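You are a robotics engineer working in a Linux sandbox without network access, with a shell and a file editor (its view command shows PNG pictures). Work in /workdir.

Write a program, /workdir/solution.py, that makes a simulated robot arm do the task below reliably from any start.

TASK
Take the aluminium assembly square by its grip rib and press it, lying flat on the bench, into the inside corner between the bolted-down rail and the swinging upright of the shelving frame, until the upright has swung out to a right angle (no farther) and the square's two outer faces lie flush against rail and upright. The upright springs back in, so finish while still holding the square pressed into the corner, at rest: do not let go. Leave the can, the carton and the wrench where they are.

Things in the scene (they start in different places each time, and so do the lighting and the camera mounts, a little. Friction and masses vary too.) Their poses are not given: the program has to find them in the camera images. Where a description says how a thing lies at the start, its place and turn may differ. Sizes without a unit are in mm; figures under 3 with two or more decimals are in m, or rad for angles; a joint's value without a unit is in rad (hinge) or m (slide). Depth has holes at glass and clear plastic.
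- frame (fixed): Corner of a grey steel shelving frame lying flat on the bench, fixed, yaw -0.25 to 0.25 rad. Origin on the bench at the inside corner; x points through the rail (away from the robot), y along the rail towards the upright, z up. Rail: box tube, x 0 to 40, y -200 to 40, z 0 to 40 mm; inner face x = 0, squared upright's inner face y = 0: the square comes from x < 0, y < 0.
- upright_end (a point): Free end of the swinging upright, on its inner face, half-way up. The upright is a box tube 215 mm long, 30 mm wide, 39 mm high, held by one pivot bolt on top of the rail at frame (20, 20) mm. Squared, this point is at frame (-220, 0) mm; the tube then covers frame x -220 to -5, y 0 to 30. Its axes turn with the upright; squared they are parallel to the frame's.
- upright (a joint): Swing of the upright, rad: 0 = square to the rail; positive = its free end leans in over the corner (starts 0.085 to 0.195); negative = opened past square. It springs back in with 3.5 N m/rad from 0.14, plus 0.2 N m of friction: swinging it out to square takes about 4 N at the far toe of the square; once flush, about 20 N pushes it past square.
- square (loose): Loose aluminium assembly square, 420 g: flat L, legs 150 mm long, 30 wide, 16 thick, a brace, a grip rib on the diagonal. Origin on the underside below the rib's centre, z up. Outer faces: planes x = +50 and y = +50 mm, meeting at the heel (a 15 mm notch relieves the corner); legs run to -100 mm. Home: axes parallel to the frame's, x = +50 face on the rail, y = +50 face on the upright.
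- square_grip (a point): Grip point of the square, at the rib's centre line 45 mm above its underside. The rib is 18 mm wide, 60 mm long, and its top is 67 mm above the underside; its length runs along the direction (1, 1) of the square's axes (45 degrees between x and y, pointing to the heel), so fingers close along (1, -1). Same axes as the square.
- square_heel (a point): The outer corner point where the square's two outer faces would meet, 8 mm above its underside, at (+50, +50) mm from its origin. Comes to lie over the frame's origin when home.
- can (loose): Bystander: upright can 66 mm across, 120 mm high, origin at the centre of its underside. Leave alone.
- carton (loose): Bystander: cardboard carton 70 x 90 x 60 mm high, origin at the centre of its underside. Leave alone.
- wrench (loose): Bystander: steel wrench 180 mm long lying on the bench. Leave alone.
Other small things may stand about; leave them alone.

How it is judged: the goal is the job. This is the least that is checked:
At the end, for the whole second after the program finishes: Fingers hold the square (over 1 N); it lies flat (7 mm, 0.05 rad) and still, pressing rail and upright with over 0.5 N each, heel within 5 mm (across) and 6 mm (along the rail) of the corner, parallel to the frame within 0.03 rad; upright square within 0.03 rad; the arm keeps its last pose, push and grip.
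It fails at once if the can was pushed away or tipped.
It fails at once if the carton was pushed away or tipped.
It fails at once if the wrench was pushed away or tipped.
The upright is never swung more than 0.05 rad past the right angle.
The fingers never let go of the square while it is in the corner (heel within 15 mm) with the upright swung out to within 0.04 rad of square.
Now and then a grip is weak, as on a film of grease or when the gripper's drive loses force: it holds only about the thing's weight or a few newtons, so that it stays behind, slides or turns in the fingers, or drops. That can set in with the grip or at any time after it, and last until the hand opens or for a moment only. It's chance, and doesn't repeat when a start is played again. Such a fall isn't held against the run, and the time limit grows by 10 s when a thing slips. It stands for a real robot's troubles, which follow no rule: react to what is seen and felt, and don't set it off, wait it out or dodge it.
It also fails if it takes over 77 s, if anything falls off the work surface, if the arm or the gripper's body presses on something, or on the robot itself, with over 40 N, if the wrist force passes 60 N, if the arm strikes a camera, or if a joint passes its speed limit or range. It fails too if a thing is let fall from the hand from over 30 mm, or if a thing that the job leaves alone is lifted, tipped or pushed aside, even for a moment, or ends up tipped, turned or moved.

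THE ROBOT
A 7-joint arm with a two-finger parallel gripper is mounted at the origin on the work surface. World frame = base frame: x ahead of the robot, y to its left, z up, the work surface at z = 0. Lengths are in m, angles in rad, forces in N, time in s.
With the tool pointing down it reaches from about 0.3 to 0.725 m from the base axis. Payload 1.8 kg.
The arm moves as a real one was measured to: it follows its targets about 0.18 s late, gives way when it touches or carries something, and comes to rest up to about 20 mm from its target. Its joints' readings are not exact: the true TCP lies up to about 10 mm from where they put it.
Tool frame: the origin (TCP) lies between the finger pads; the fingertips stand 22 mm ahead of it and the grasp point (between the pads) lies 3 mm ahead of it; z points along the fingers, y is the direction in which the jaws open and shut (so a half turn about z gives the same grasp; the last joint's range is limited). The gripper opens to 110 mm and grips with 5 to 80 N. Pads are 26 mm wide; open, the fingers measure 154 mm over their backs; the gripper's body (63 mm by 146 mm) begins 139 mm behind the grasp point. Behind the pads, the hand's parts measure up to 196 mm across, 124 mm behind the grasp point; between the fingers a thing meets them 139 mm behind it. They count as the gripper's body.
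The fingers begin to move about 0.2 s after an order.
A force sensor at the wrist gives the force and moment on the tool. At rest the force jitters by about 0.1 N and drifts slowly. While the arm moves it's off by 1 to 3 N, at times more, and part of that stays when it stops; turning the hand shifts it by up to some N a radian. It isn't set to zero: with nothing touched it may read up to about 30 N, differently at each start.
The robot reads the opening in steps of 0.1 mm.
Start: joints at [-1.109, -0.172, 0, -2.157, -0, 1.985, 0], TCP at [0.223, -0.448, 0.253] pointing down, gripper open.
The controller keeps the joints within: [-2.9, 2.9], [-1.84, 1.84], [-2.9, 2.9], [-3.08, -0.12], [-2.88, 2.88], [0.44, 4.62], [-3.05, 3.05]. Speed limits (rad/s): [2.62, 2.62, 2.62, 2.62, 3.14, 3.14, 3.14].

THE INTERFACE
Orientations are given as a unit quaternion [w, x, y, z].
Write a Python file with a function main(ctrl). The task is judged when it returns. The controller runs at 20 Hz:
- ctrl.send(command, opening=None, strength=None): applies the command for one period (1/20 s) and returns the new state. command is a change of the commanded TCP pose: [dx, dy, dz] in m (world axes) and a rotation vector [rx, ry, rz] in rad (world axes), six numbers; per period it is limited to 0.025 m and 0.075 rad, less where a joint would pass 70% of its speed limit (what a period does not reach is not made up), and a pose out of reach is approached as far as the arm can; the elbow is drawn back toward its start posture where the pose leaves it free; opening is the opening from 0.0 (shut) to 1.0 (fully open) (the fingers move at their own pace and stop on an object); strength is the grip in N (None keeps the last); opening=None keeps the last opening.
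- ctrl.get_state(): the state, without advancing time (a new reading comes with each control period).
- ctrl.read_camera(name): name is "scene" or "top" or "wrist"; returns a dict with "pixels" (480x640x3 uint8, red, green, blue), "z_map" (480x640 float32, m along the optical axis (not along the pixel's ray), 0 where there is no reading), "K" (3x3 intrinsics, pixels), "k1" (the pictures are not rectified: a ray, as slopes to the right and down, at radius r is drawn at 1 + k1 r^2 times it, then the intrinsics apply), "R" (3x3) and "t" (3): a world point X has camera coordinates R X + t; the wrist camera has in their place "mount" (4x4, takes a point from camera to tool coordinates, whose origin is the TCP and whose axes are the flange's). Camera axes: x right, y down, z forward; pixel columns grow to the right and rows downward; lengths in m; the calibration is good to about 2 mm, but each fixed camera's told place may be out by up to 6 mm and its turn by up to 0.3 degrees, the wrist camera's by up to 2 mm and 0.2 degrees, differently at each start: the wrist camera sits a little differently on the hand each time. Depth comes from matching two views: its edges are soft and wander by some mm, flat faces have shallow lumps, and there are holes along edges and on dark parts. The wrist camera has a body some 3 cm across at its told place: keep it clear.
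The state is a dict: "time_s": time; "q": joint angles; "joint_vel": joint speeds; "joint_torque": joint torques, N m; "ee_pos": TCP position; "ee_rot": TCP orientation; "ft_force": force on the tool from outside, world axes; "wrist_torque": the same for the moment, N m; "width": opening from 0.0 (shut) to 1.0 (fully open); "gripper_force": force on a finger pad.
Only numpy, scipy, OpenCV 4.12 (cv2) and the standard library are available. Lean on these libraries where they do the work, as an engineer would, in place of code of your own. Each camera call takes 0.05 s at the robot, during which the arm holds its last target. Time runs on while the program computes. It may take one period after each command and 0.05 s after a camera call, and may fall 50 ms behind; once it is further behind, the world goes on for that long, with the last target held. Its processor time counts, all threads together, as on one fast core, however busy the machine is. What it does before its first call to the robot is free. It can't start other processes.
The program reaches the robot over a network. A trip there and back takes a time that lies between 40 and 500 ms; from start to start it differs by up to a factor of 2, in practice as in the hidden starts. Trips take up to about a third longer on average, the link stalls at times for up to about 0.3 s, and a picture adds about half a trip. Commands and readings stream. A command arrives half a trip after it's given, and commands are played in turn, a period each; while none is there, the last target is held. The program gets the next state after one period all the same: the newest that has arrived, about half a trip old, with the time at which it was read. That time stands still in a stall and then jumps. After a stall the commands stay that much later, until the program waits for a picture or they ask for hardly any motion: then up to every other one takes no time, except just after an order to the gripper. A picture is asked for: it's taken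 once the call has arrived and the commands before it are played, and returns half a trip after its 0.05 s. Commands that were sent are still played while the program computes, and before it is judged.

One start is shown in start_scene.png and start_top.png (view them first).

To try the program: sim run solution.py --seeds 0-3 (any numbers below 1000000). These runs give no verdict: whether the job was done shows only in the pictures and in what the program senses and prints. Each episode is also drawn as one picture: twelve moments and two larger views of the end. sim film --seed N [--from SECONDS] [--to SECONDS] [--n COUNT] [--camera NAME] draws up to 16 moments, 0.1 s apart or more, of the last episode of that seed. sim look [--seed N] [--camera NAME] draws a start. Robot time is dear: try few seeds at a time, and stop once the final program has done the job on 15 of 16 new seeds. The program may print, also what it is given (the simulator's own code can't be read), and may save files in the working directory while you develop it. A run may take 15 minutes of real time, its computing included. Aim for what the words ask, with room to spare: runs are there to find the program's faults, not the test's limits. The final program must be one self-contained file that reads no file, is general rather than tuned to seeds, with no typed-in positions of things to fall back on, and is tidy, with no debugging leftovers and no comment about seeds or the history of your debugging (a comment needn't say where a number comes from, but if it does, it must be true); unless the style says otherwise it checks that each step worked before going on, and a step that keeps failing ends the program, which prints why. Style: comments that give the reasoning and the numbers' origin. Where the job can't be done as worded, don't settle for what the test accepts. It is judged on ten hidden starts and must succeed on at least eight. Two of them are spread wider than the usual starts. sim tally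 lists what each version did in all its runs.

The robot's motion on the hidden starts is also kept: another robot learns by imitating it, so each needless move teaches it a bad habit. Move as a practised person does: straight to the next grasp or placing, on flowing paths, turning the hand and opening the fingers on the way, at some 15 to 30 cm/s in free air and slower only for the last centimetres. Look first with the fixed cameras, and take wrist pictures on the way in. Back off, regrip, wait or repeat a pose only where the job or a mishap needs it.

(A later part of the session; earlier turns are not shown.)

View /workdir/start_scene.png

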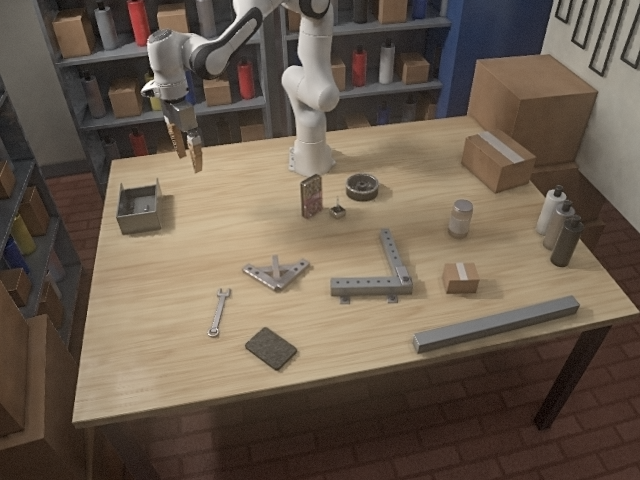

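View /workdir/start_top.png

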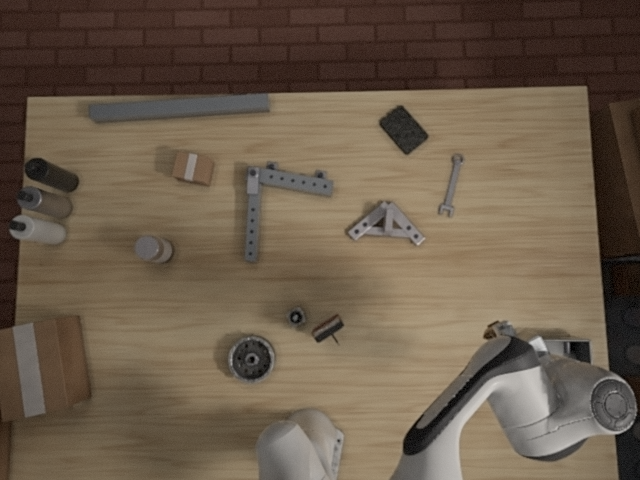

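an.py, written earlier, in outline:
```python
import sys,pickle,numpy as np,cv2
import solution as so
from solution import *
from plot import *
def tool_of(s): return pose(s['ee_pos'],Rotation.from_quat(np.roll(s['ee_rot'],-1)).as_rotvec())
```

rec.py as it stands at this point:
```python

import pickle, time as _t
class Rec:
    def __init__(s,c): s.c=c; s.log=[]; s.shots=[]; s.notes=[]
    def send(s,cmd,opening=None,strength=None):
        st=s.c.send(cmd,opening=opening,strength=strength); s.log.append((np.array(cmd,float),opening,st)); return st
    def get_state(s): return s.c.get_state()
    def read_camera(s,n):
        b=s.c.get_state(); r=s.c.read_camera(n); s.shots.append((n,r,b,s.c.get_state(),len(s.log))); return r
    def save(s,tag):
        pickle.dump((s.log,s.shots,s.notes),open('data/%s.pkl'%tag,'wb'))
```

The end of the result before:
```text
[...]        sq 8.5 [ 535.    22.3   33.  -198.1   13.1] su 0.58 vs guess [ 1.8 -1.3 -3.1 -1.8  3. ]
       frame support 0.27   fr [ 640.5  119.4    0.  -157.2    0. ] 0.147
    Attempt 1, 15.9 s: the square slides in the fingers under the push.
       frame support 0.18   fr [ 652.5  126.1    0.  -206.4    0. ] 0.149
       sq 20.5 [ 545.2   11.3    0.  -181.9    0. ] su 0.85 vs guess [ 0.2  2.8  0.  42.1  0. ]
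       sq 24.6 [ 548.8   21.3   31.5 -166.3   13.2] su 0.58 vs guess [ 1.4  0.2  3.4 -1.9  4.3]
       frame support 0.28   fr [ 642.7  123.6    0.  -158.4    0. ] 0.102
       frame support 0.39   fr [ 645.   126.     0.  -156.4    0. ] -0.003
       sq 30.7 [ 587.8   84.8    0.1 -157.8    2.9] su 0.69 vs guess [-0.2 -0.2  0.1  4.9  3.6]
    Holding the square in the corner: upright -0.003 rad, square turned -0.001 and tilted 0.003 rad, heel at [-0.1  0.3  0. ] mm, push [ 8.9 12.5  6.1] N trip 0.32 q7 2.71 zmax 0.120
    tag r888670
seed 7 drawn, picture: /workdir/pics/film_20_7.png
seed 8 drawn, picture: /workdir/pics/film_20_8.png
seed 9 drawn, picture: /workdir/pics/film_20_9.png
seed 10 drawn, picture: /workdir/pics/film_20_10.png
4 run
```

```bash
cd /workdir; python3 an.py r509164; cp v2.png v3.png; python3 an.py r888670
```

View /workdir/v.png

View /workdir/v2.png

View /workdir/v3.png

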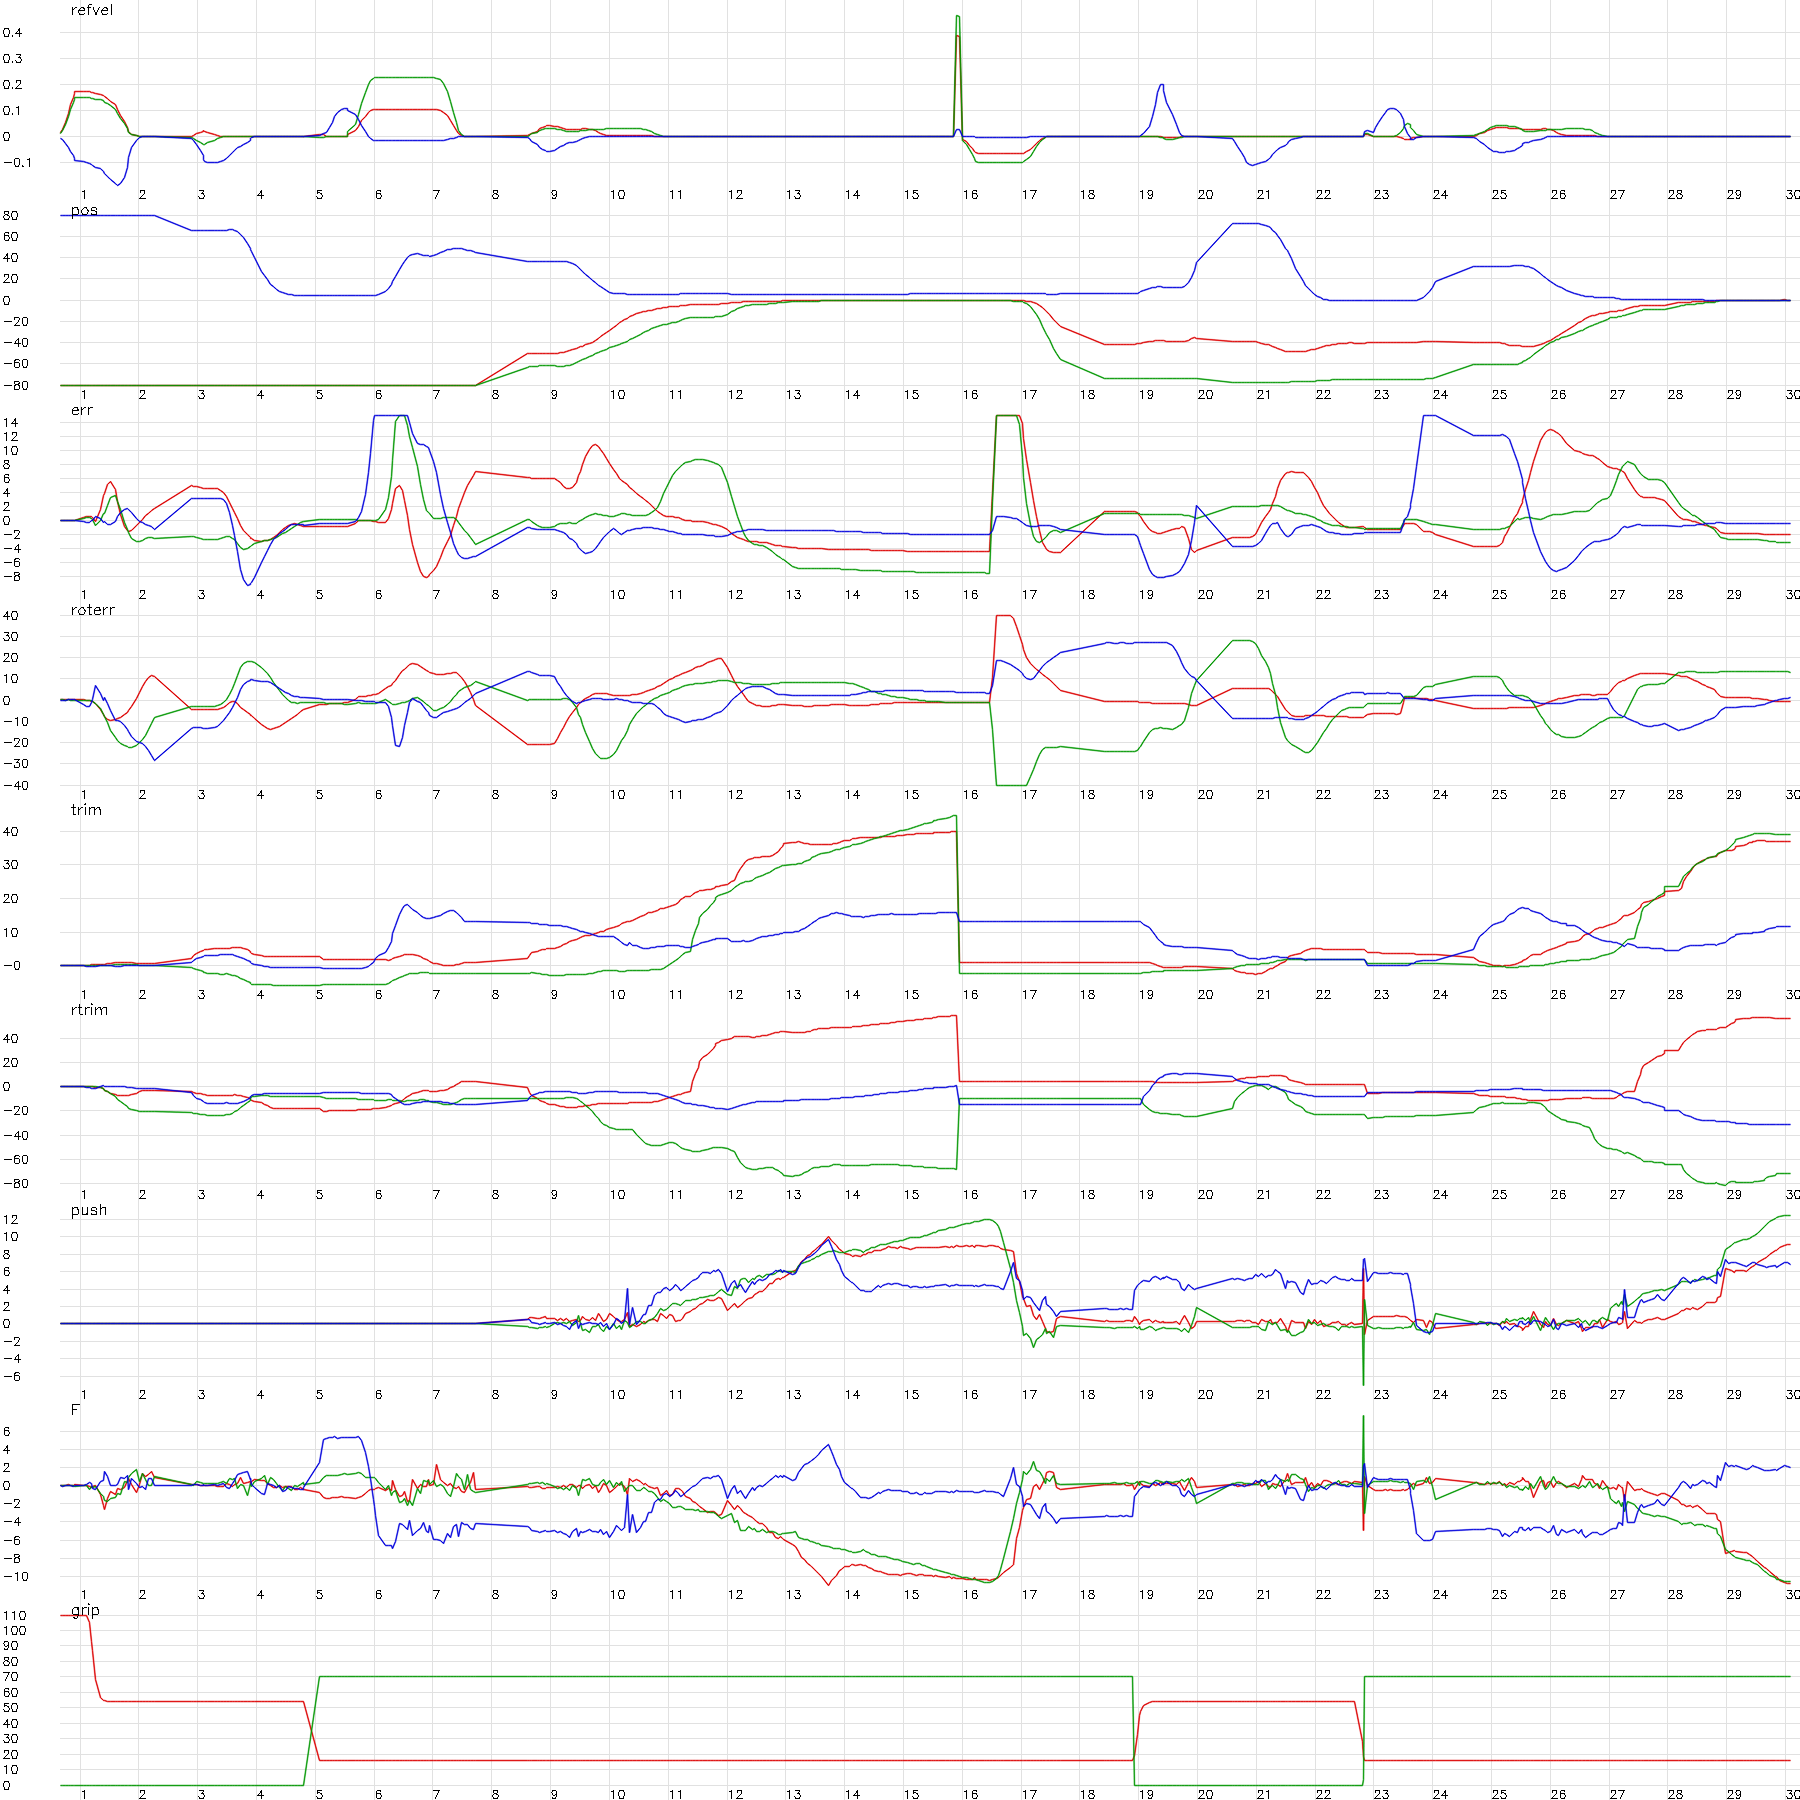

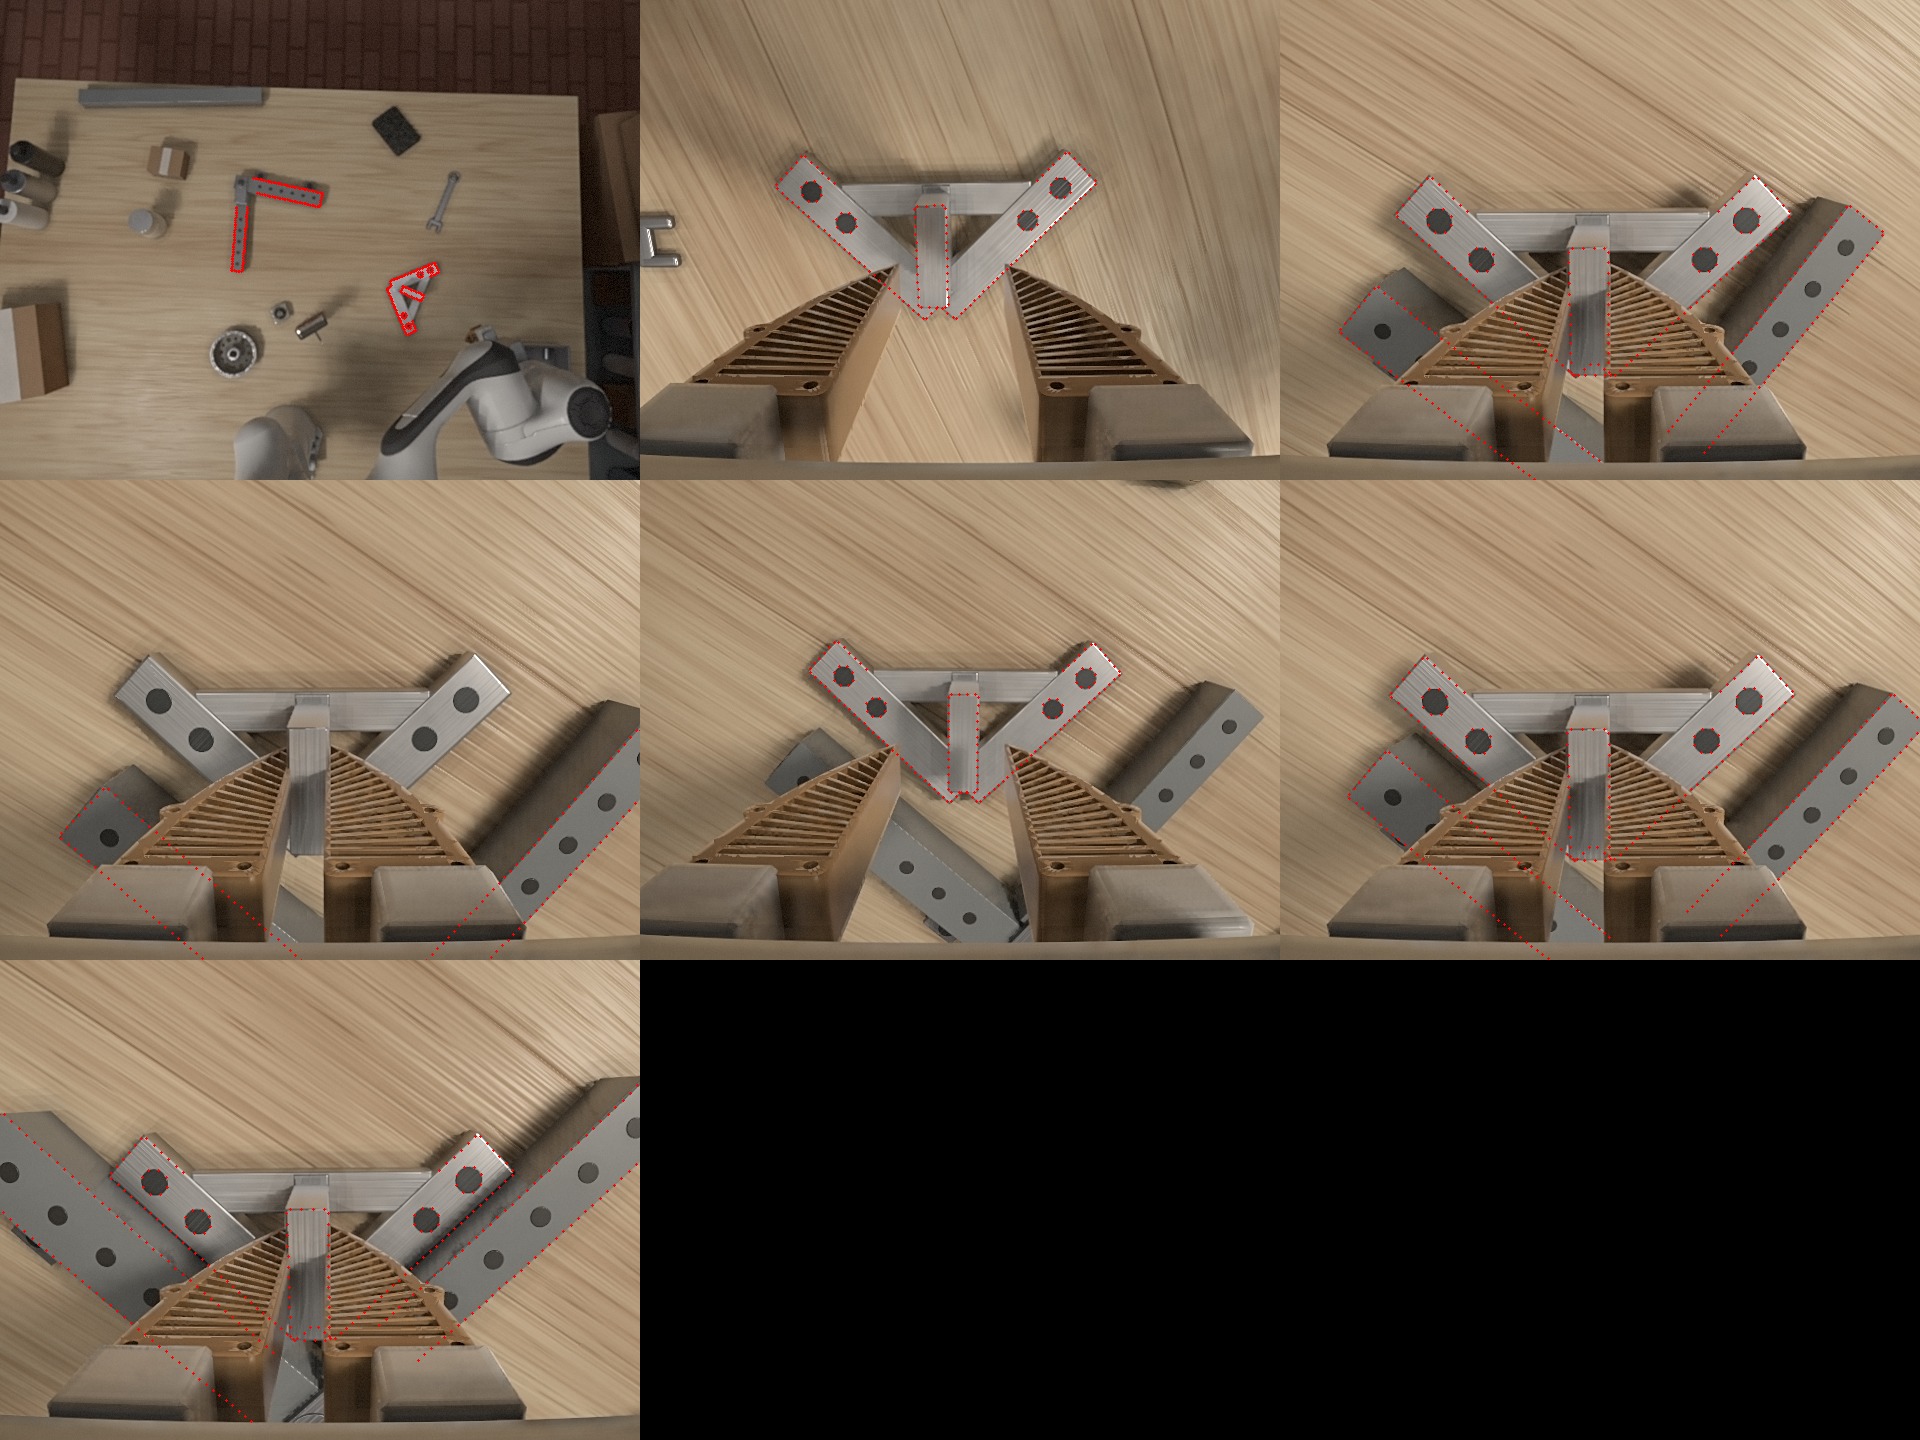

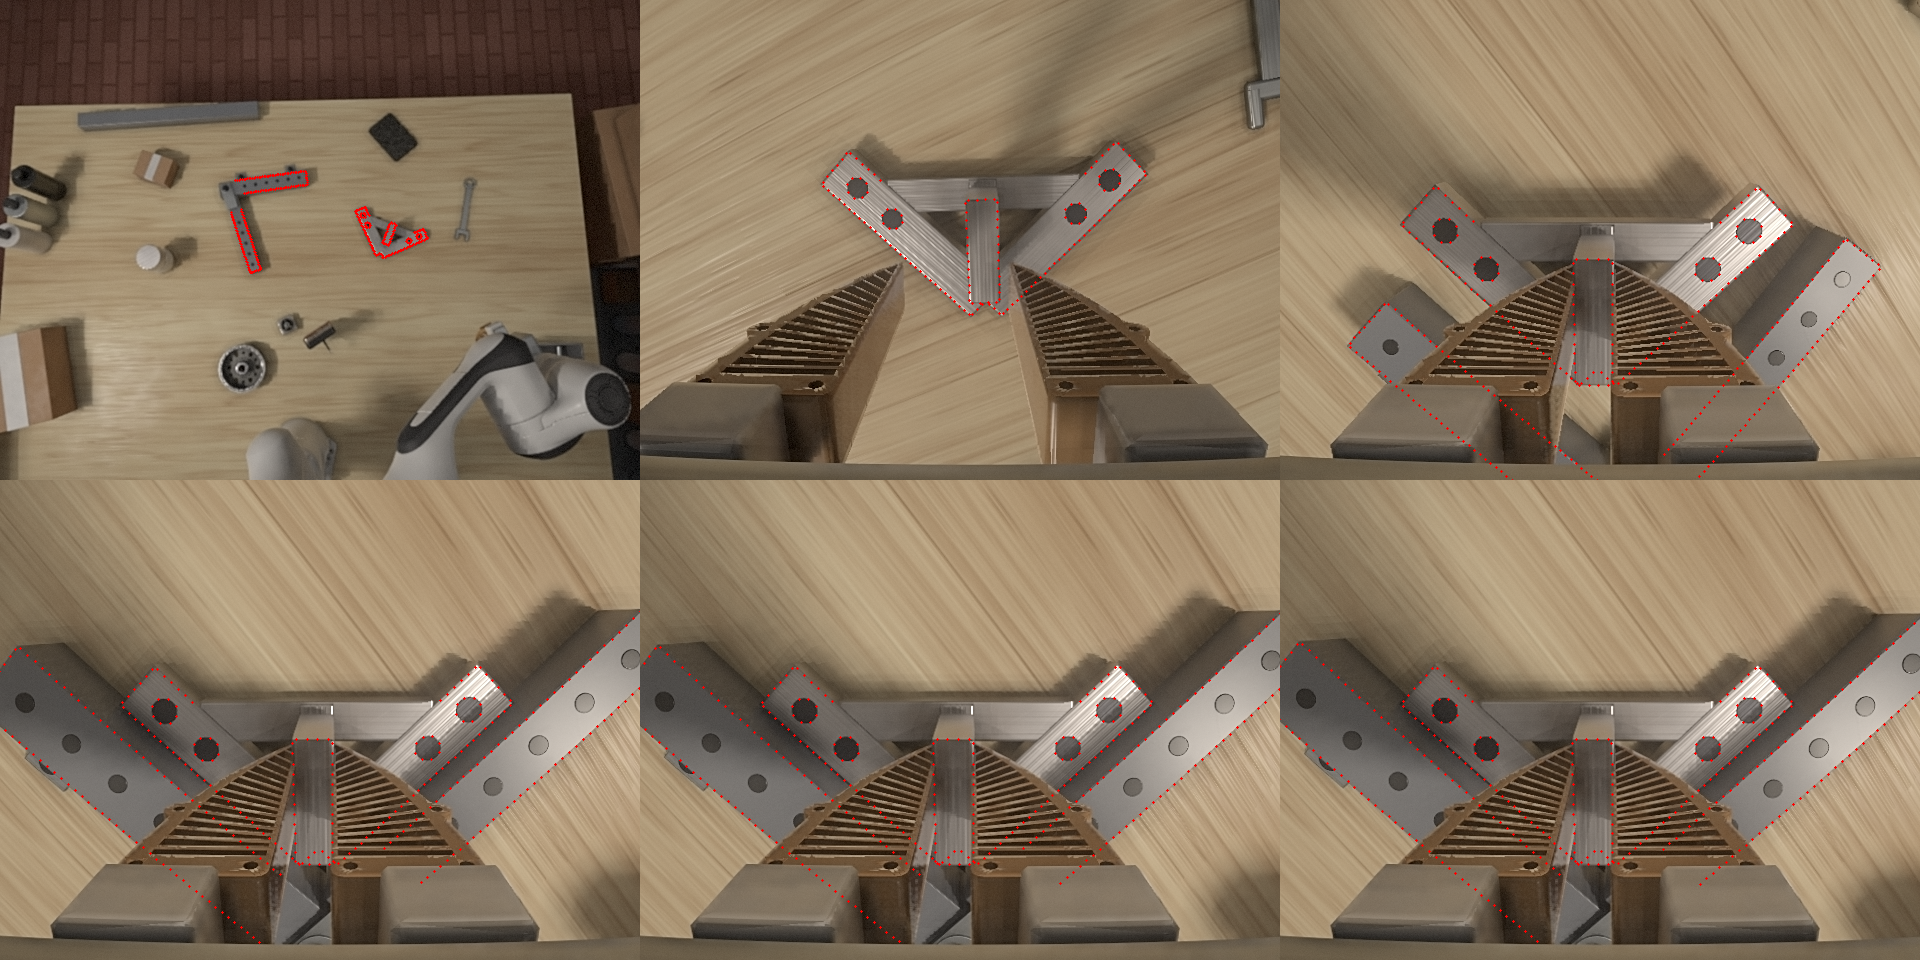

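```bash
cd /workdir; cat > a6.py <<'E'
import sys,pickle,itertools,glob
from an import *
np.set_printoptions(suppress=True,linewidth=200,precision=1)
for fn in sorted(glob.glob('data/r*.pkl')):
  log,shots,notes=pickle.load(open(fn,'rb'));tr=notes[-1]
  trip=min(shots[0][3]['time_s']-.05,min((a['time_s']-b['time_s']-.05)/1.5 for n,r,b,a,k in shots[1:]))
  X=[{y[0]:y for y in notes[:-1] if y[1]==i} for i in range(len(shots))]
  Fe=X[-1]['F'][2];print(fn,'trip %.2f'%trip)
  for (n,r,b,a,k),x in zip(shots,X):
    if n!='wrist' or len(x)<2: continue
    if x['F'][3]>.05:
      M0=a['wrist_torque'];o=[]
      h=CubicHermiteSpline([b['time_s'],a['time_s']],[b['q'],a['q']],[b['joint_vel'],a['joint_vel']]);dt=trip/2+.05
      for q in (a['q'],h(a['time_s']-dt),a['q']-dt*a['joint_vel']):
        v=View(r,last_link(q)@pose((0,0,.3263)));F,_=find_frame(v,Fe,[x['F'][3]]);d=inv(F)@Fe@HOME@inv(HOME);o.append(np.r_[(inv(F@HOME)@Fe@HOME)[:2,3],yaw_of(d)]*1e3)
      print('   span %.2f'%(a['time_s']-b['time_s']),*o)
    else:
      off=inv(x['F'][2])@x['S'][2];print('      yaw %.0f upr %.0f Mz %.2f'%(yaw_of(off)*1e3,x['F'][3]*1e3,(a['wrist_torque']-M0)[2]),'heel',apply(off,[.05,.05,0])*1e3,'push',tr[k-1][4])
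E
python3 a6.py; python3 an.py r932127
```

View /workdir/v.png

View /workdir/v2.png

```text
data/r466547.pkl trip 0.20
   span 0.38 [4.2 3.  5. ] [3.2 1.2 1.1] [ 2.1 -0.  -2.5]
      yaw -2 upr -2 Mz -0.22 heel [ 0.5  0.1 -0. ] push [ 7.2 10.4  2.9]
data/r509164.pkl trip 0.29
   span 0.55 [ 2.7  6.4 16.4] [ 2.3  2.  14.6] [ 2.6  4.2 14.1]
      yaw -13 upr -16 Mz 0.23 heel [0.9 0.  0.4] push [ 9.  12.   5.1]
      yaw -14 upr -17 Mz -0.03 heel [0.8 0.1 0.5] push [ 7.4 10.6  3.1]
      yaw -0 upr -12 Mz -0.14 heel [0.4 0.3 0.5] push [8.  9.4 3.3]
data/r593988.pkl trip 0.33
   span 0.64 [ 3.5  3.5 -5.7] [3.8 2.9 0.8] [ 2.9  2.  -3.2]
      yaw -15 upr -11 Mz 0.13 heel [ 0.7 -0.7 -0.4] push [ 7.6 11.9  3.8]
data/r598116.pkl trip 0.24
   span 0.56 [3.9 5.  0. ] [  5.4   4.  -10. ] [ 3.8  3.9 -7.4]
      yaw -4 upr 3 Mz 0.11 heel [-0.1 -2.2 -0.1] push [ 6.5 12.7  3.4]
data/r614114.pkl trip 0.27
   span 0.47 [ 1.3  3.6 -8.1] [ 3.4  1.4 -2.2] [ 2.3 -0.1 -6.3]
      yaw -9 upr -6 Mz 0.24 heel [ 0.3  0.1 -0.3] push [ 7.8 12.1  5.3]
data/r645243.pkl trip 0.21
   span 0.38 [0.  4.4 6.5] [ 3.   0.5 -2.9] [ 2.2 -0.1 -2.5]
      yaw -4 upr 2 Mz 0.11 heel [-0.3 -1.  -0.8] push [ 7.7 12.2  5.8]
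data/r801724.pkl trip 0.29
   span 0.62 [ 0.   3.8 -8.6] [1.7 4.2 6. ] [ 1.3  0.5 -6.1]
      yaw -5 upr -2 Mz -0.24 heel [0.4 0.  0.2] push [ 8.9 11.9  4.8]
data/r826082.pkl trip 0.28
   span 0.47 [ 3.7  1.5 -2.8] [ 3.6  1.1 -2.5] [ 3.6  1.5 -2.5]
      yaw 1 upr 3 Mz 0.02 heel [-0.  -0.7 -0.1] push [ 7.5 11.3  5.1]
      yaw -11 upr -8 Mz 0.11 heel [ 0.4 -0.4  0.4] push [ 6.5 13.   4. ]
data/r888670.pkl trip 0.32
   span 0.78 [0.6 6.4 8.8] [3.5 7.2 1.2] [1.2 4.8 5.6]
   span 0.54 [ 4.2  0.1 -9.8] [ 2.9  3.1 -4.3] [ 4.  -0.4 -6.6]
      yaw -1 upr -3 Mz 0.29 heel [-0.1  0.3  0. ] push [ 9.1 12.5  6.9]
data/r932127.pkl trip 0.20
   span 0.35 [1.8 7.1 0. ] [ 3.4  4.  -4.4] [ 2.4  2.4 -7. ]
      yaw 3 upr 14 Mz -0.00 heel [-0.6 -2.2  1. ] push [ 8.2 12.5  4.4]
```

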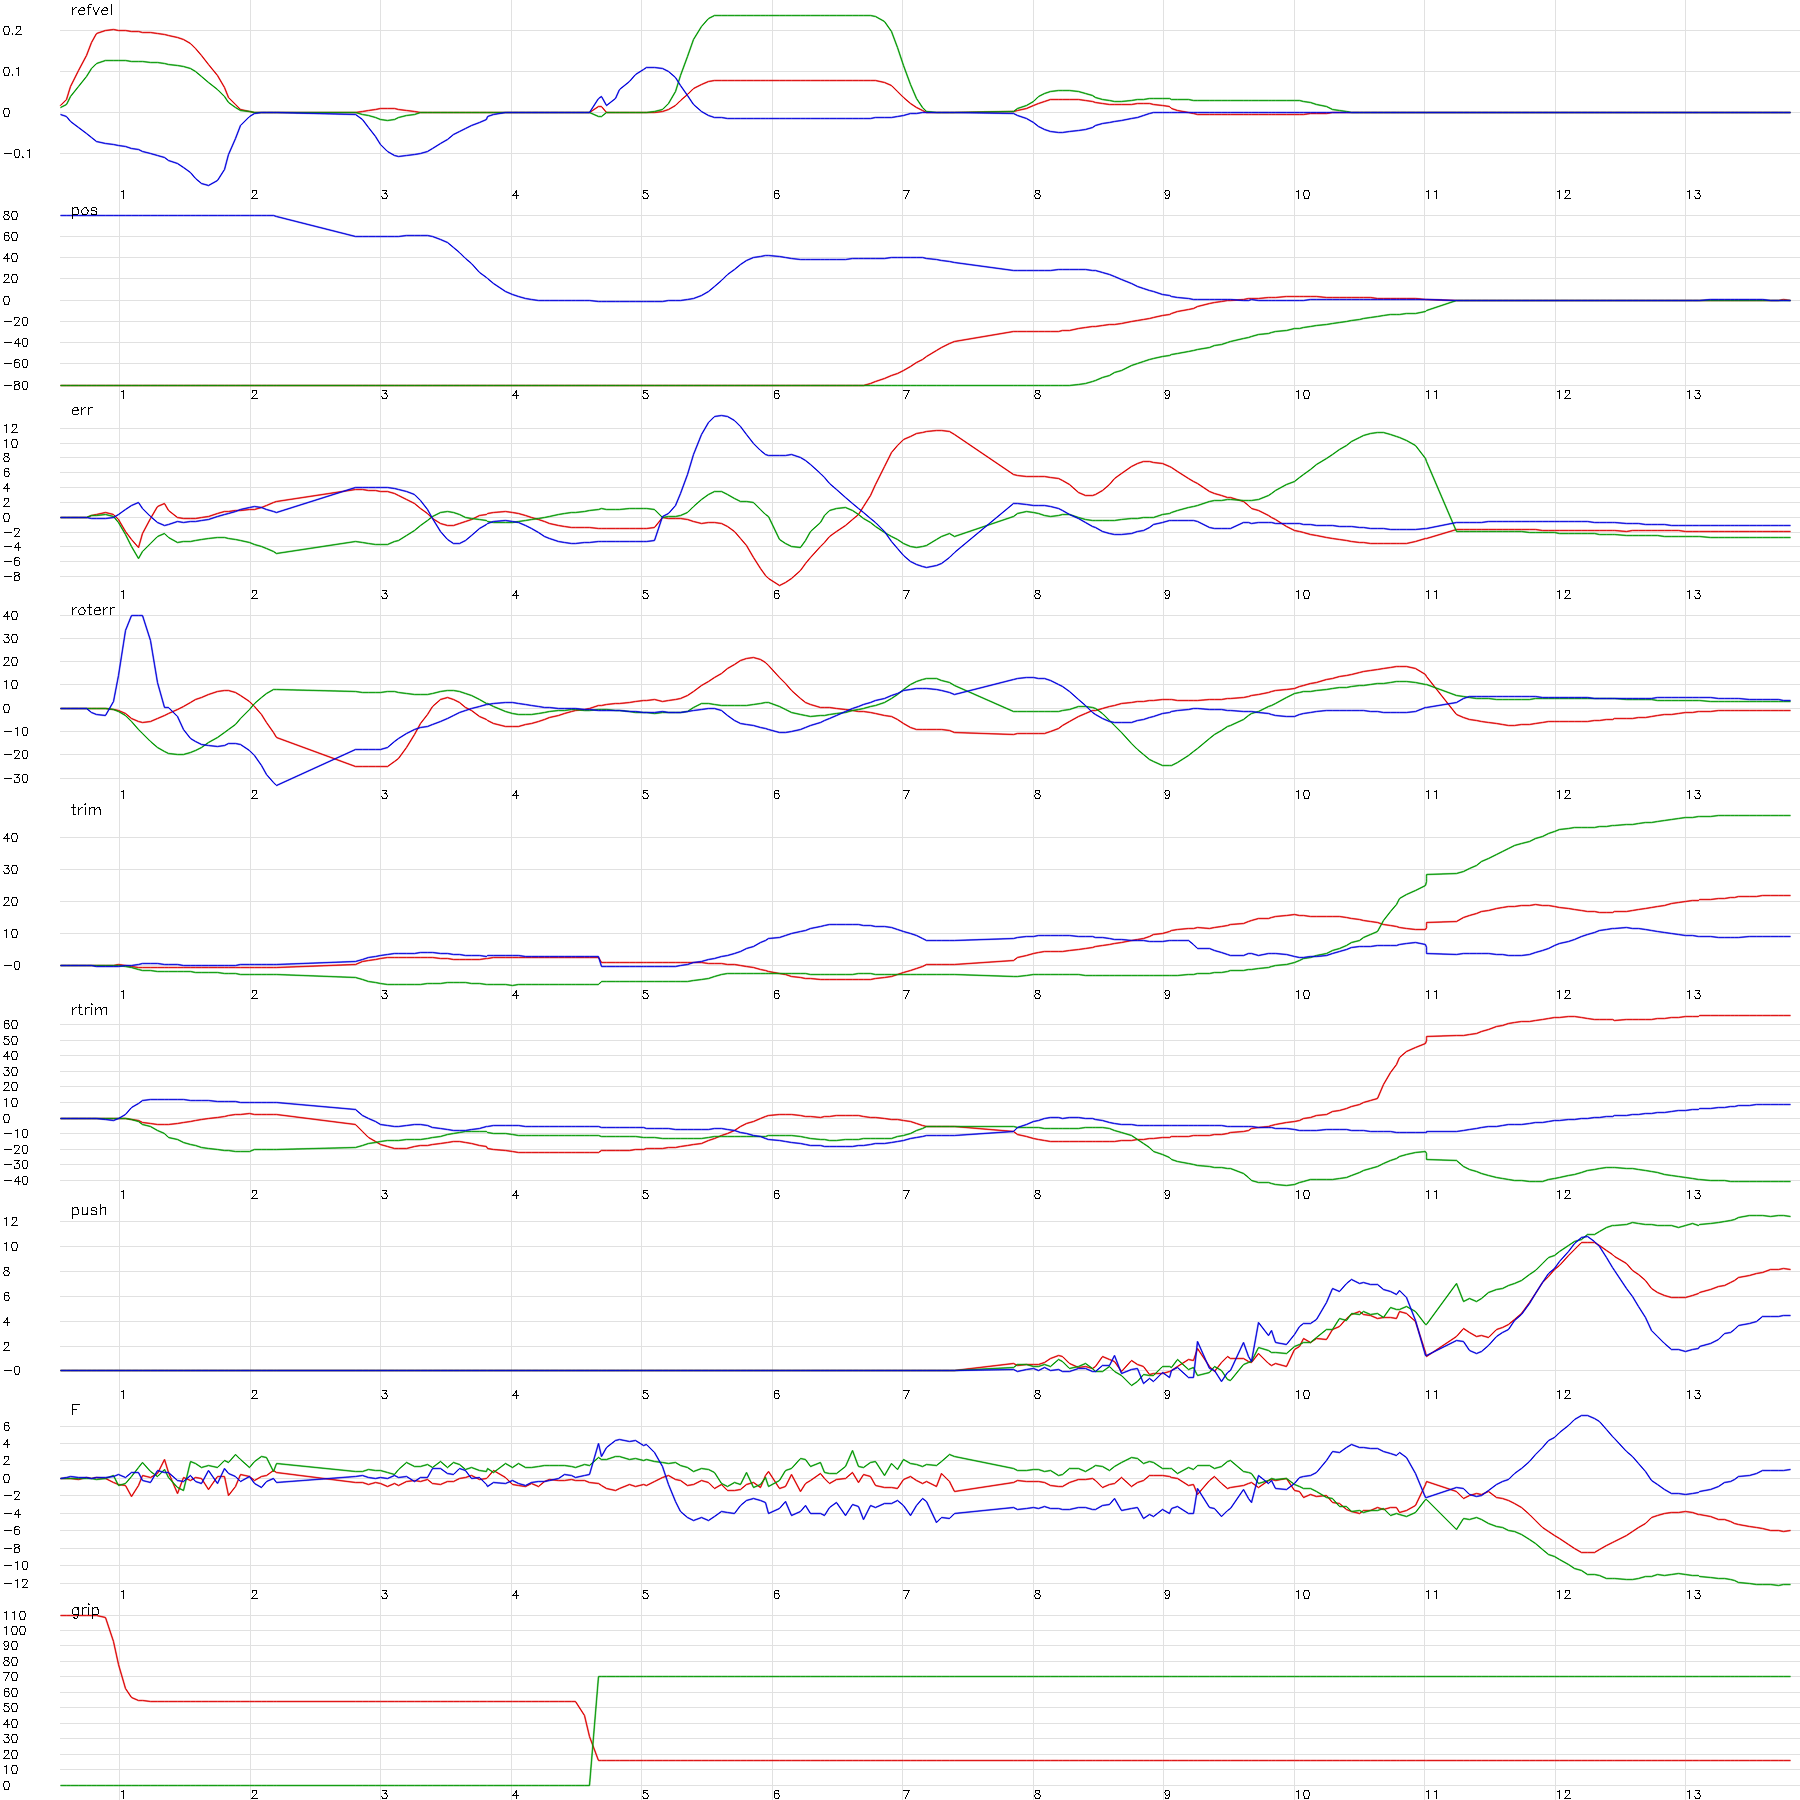

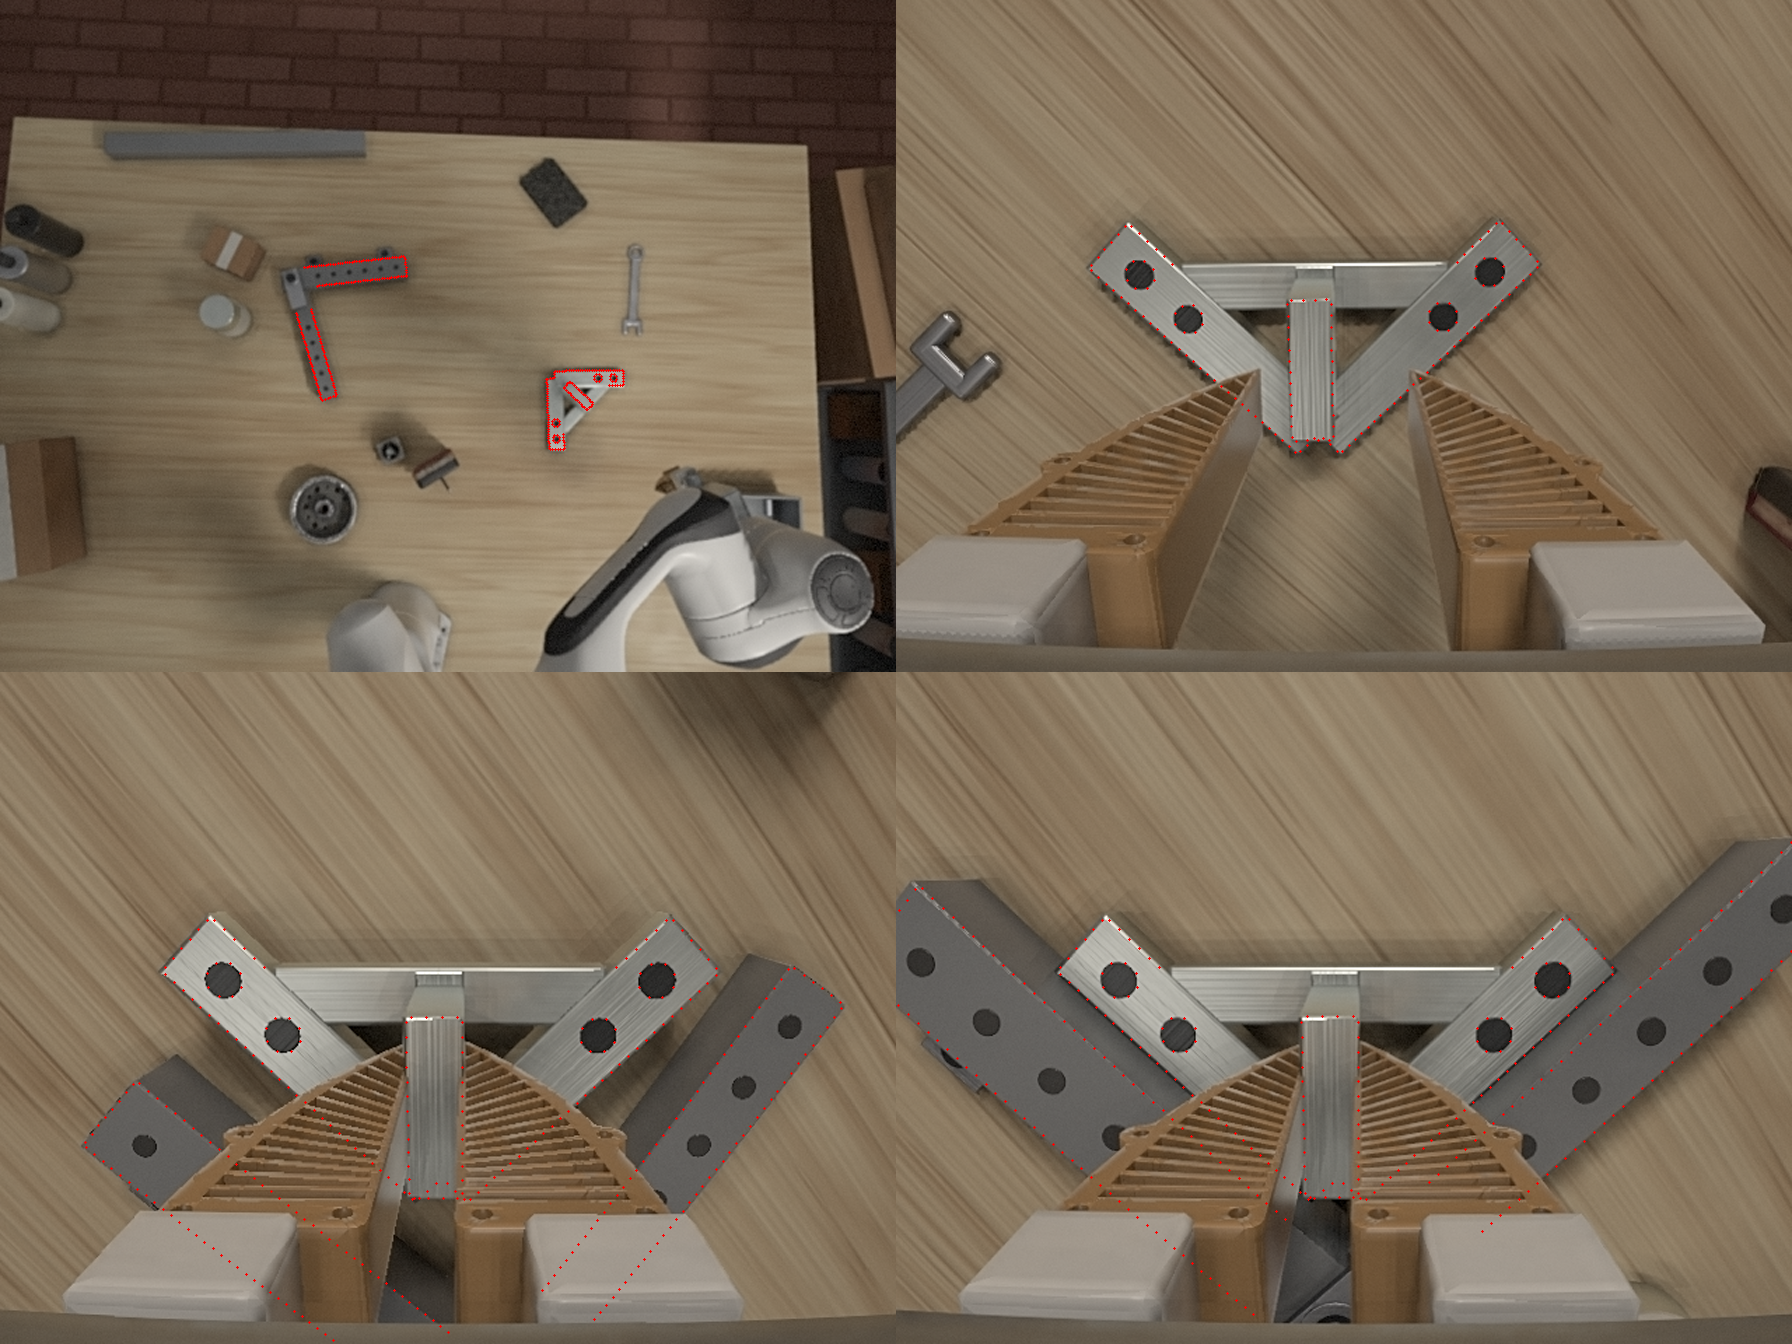

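```bash
cd /workdir; cat > a7.py <<'E'
import pickle
from an import *
np.set_printoptions(suppress=True,linewidth=200,precision=1)
for tag in ('r466547','r801724','r593988','r614114','r598116'):
  log,shots,notes=pickle.load(open('data/%s.pkl'%tag,'rb'))
  n,r,b,a,k=shots[2];v=View(r,tool_of(a));x=[y for y in notes[:-1] if y[1]==2 and y[0]=='F'][0];F,an_=find_frame(v,x[2],[x[3]])
  for T,z,(x0,x1,y0,y1) in((F,40,(5,35,-197,-10)),(F@swing(an_),39,(-217,-50,4,26))):
    g=np.mgrid[x0:x1:.2,y0:y1:.2];P=np.c_[g[0].ravel(),g[1].ravel(),np.full(g[0].size,z)]*MM
    im=cv2.remap(cv2.cvtColor(v.pixels,7),v.project(apply(T,P)).reshape(*g[0].shape,2).astype(np.float32),None,1).astype(np.float32)
    m=(im<.8*cv2.medianBlur(im.astype(np.uint8),121)).astype(np.uint8);N,L,st,c=cv2.connectedComponentsWithStats(m)
    print(tag,[(round(x0+c[i][1]*.2,1),round(y0+c[i][0]*.2,1),round(float(np.sqrt(st[i][4]/np.pi)*.2),1)) for i in range(1,N) if 800<st[i][4]<3000].__repr__().replace('np.float64',''))
E
python3 a7.py
```

```text
r466547 [((20.2), (-180.1), 5.0), ((20.2), (-120.1), 4.9), ((20.3), (-90.1), 5.0), ((20.2), (-150.1), 4.9), ((20.3), (-60.0), 4.9), ((20.3), (-30.0), 4.9)]
r466547 [((-200.5), (14.9), 5.0), ((-170.4), (15.0), 5.2), ((-140.3), (15.0), 5.2), ((-110.1), (15.0), 5.0), ((-79.9), (15.1), 5.1)]
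r801724 [((20.1), (-180.2), 5.2), ((20.0), (-150.1), 5.0), ((20.1), (-120.2), 5.1), ((20.2), (-90.1), 5.1), ((20.2), (-60.1), 5.0), ((20.2), (-30.1), 5.1)]
r801724 [((-200.7), (15.0), 5.1), ((-170.6), (15.0), 5.2), ((-140.4), (15.0), 5.2), ((-110.3), (15.1), 5.1), ((-80.1), (15.0), 5.1)]
r593988 [((19.9), (-180.5), 5.1), ((20.0), (-150.4), 5.2), ((20.0), (-120.3), 5.0), ((20.1), (-90.3), 5.1), ((20.1), (-60.1), 5.0), ((20.2), (-30.1), 5.0)]
r593988 [((-200.9), (15.2), 5.1), ((-170.8), (15.2), 5.1), ((-140.6), (15.2), 5.2), ((-110.4), (15.3), 5.0), ((-80.2), (15.3), 5.1)]
r614114 [((20.1), (-180.0), 5.1), ((20.1), (-150.0), 5.2), ((20.1), (-120.0), 5.0), ((20.2), (-90.1), 5.0), ((20.2), (-60.0), 4.9)]
r614114 [((-200.5), (15.1), 5.0), ((-170.4), (15.1), 5.1), ((-110.2), (15.2), 4.9)]
r598116 [((20.0), (-180.5), 5.0), ((20.2), (-150.3), 5.1), ((20.4), (-120.0), 5.0), ((20.6), (-89.8), 5.1), ((20.8), (-59.5), 5.0), ((21.0), (-29.3), 5.0)]
r598116 [((-200.9), (15.0), 5.0), ((-170.5), (15.2), 5.1), ((-140.1), (15.3), 5.2), ((-109.9), (15.5), 5.0), ((-79.5), (15.7), 5.1)]
```

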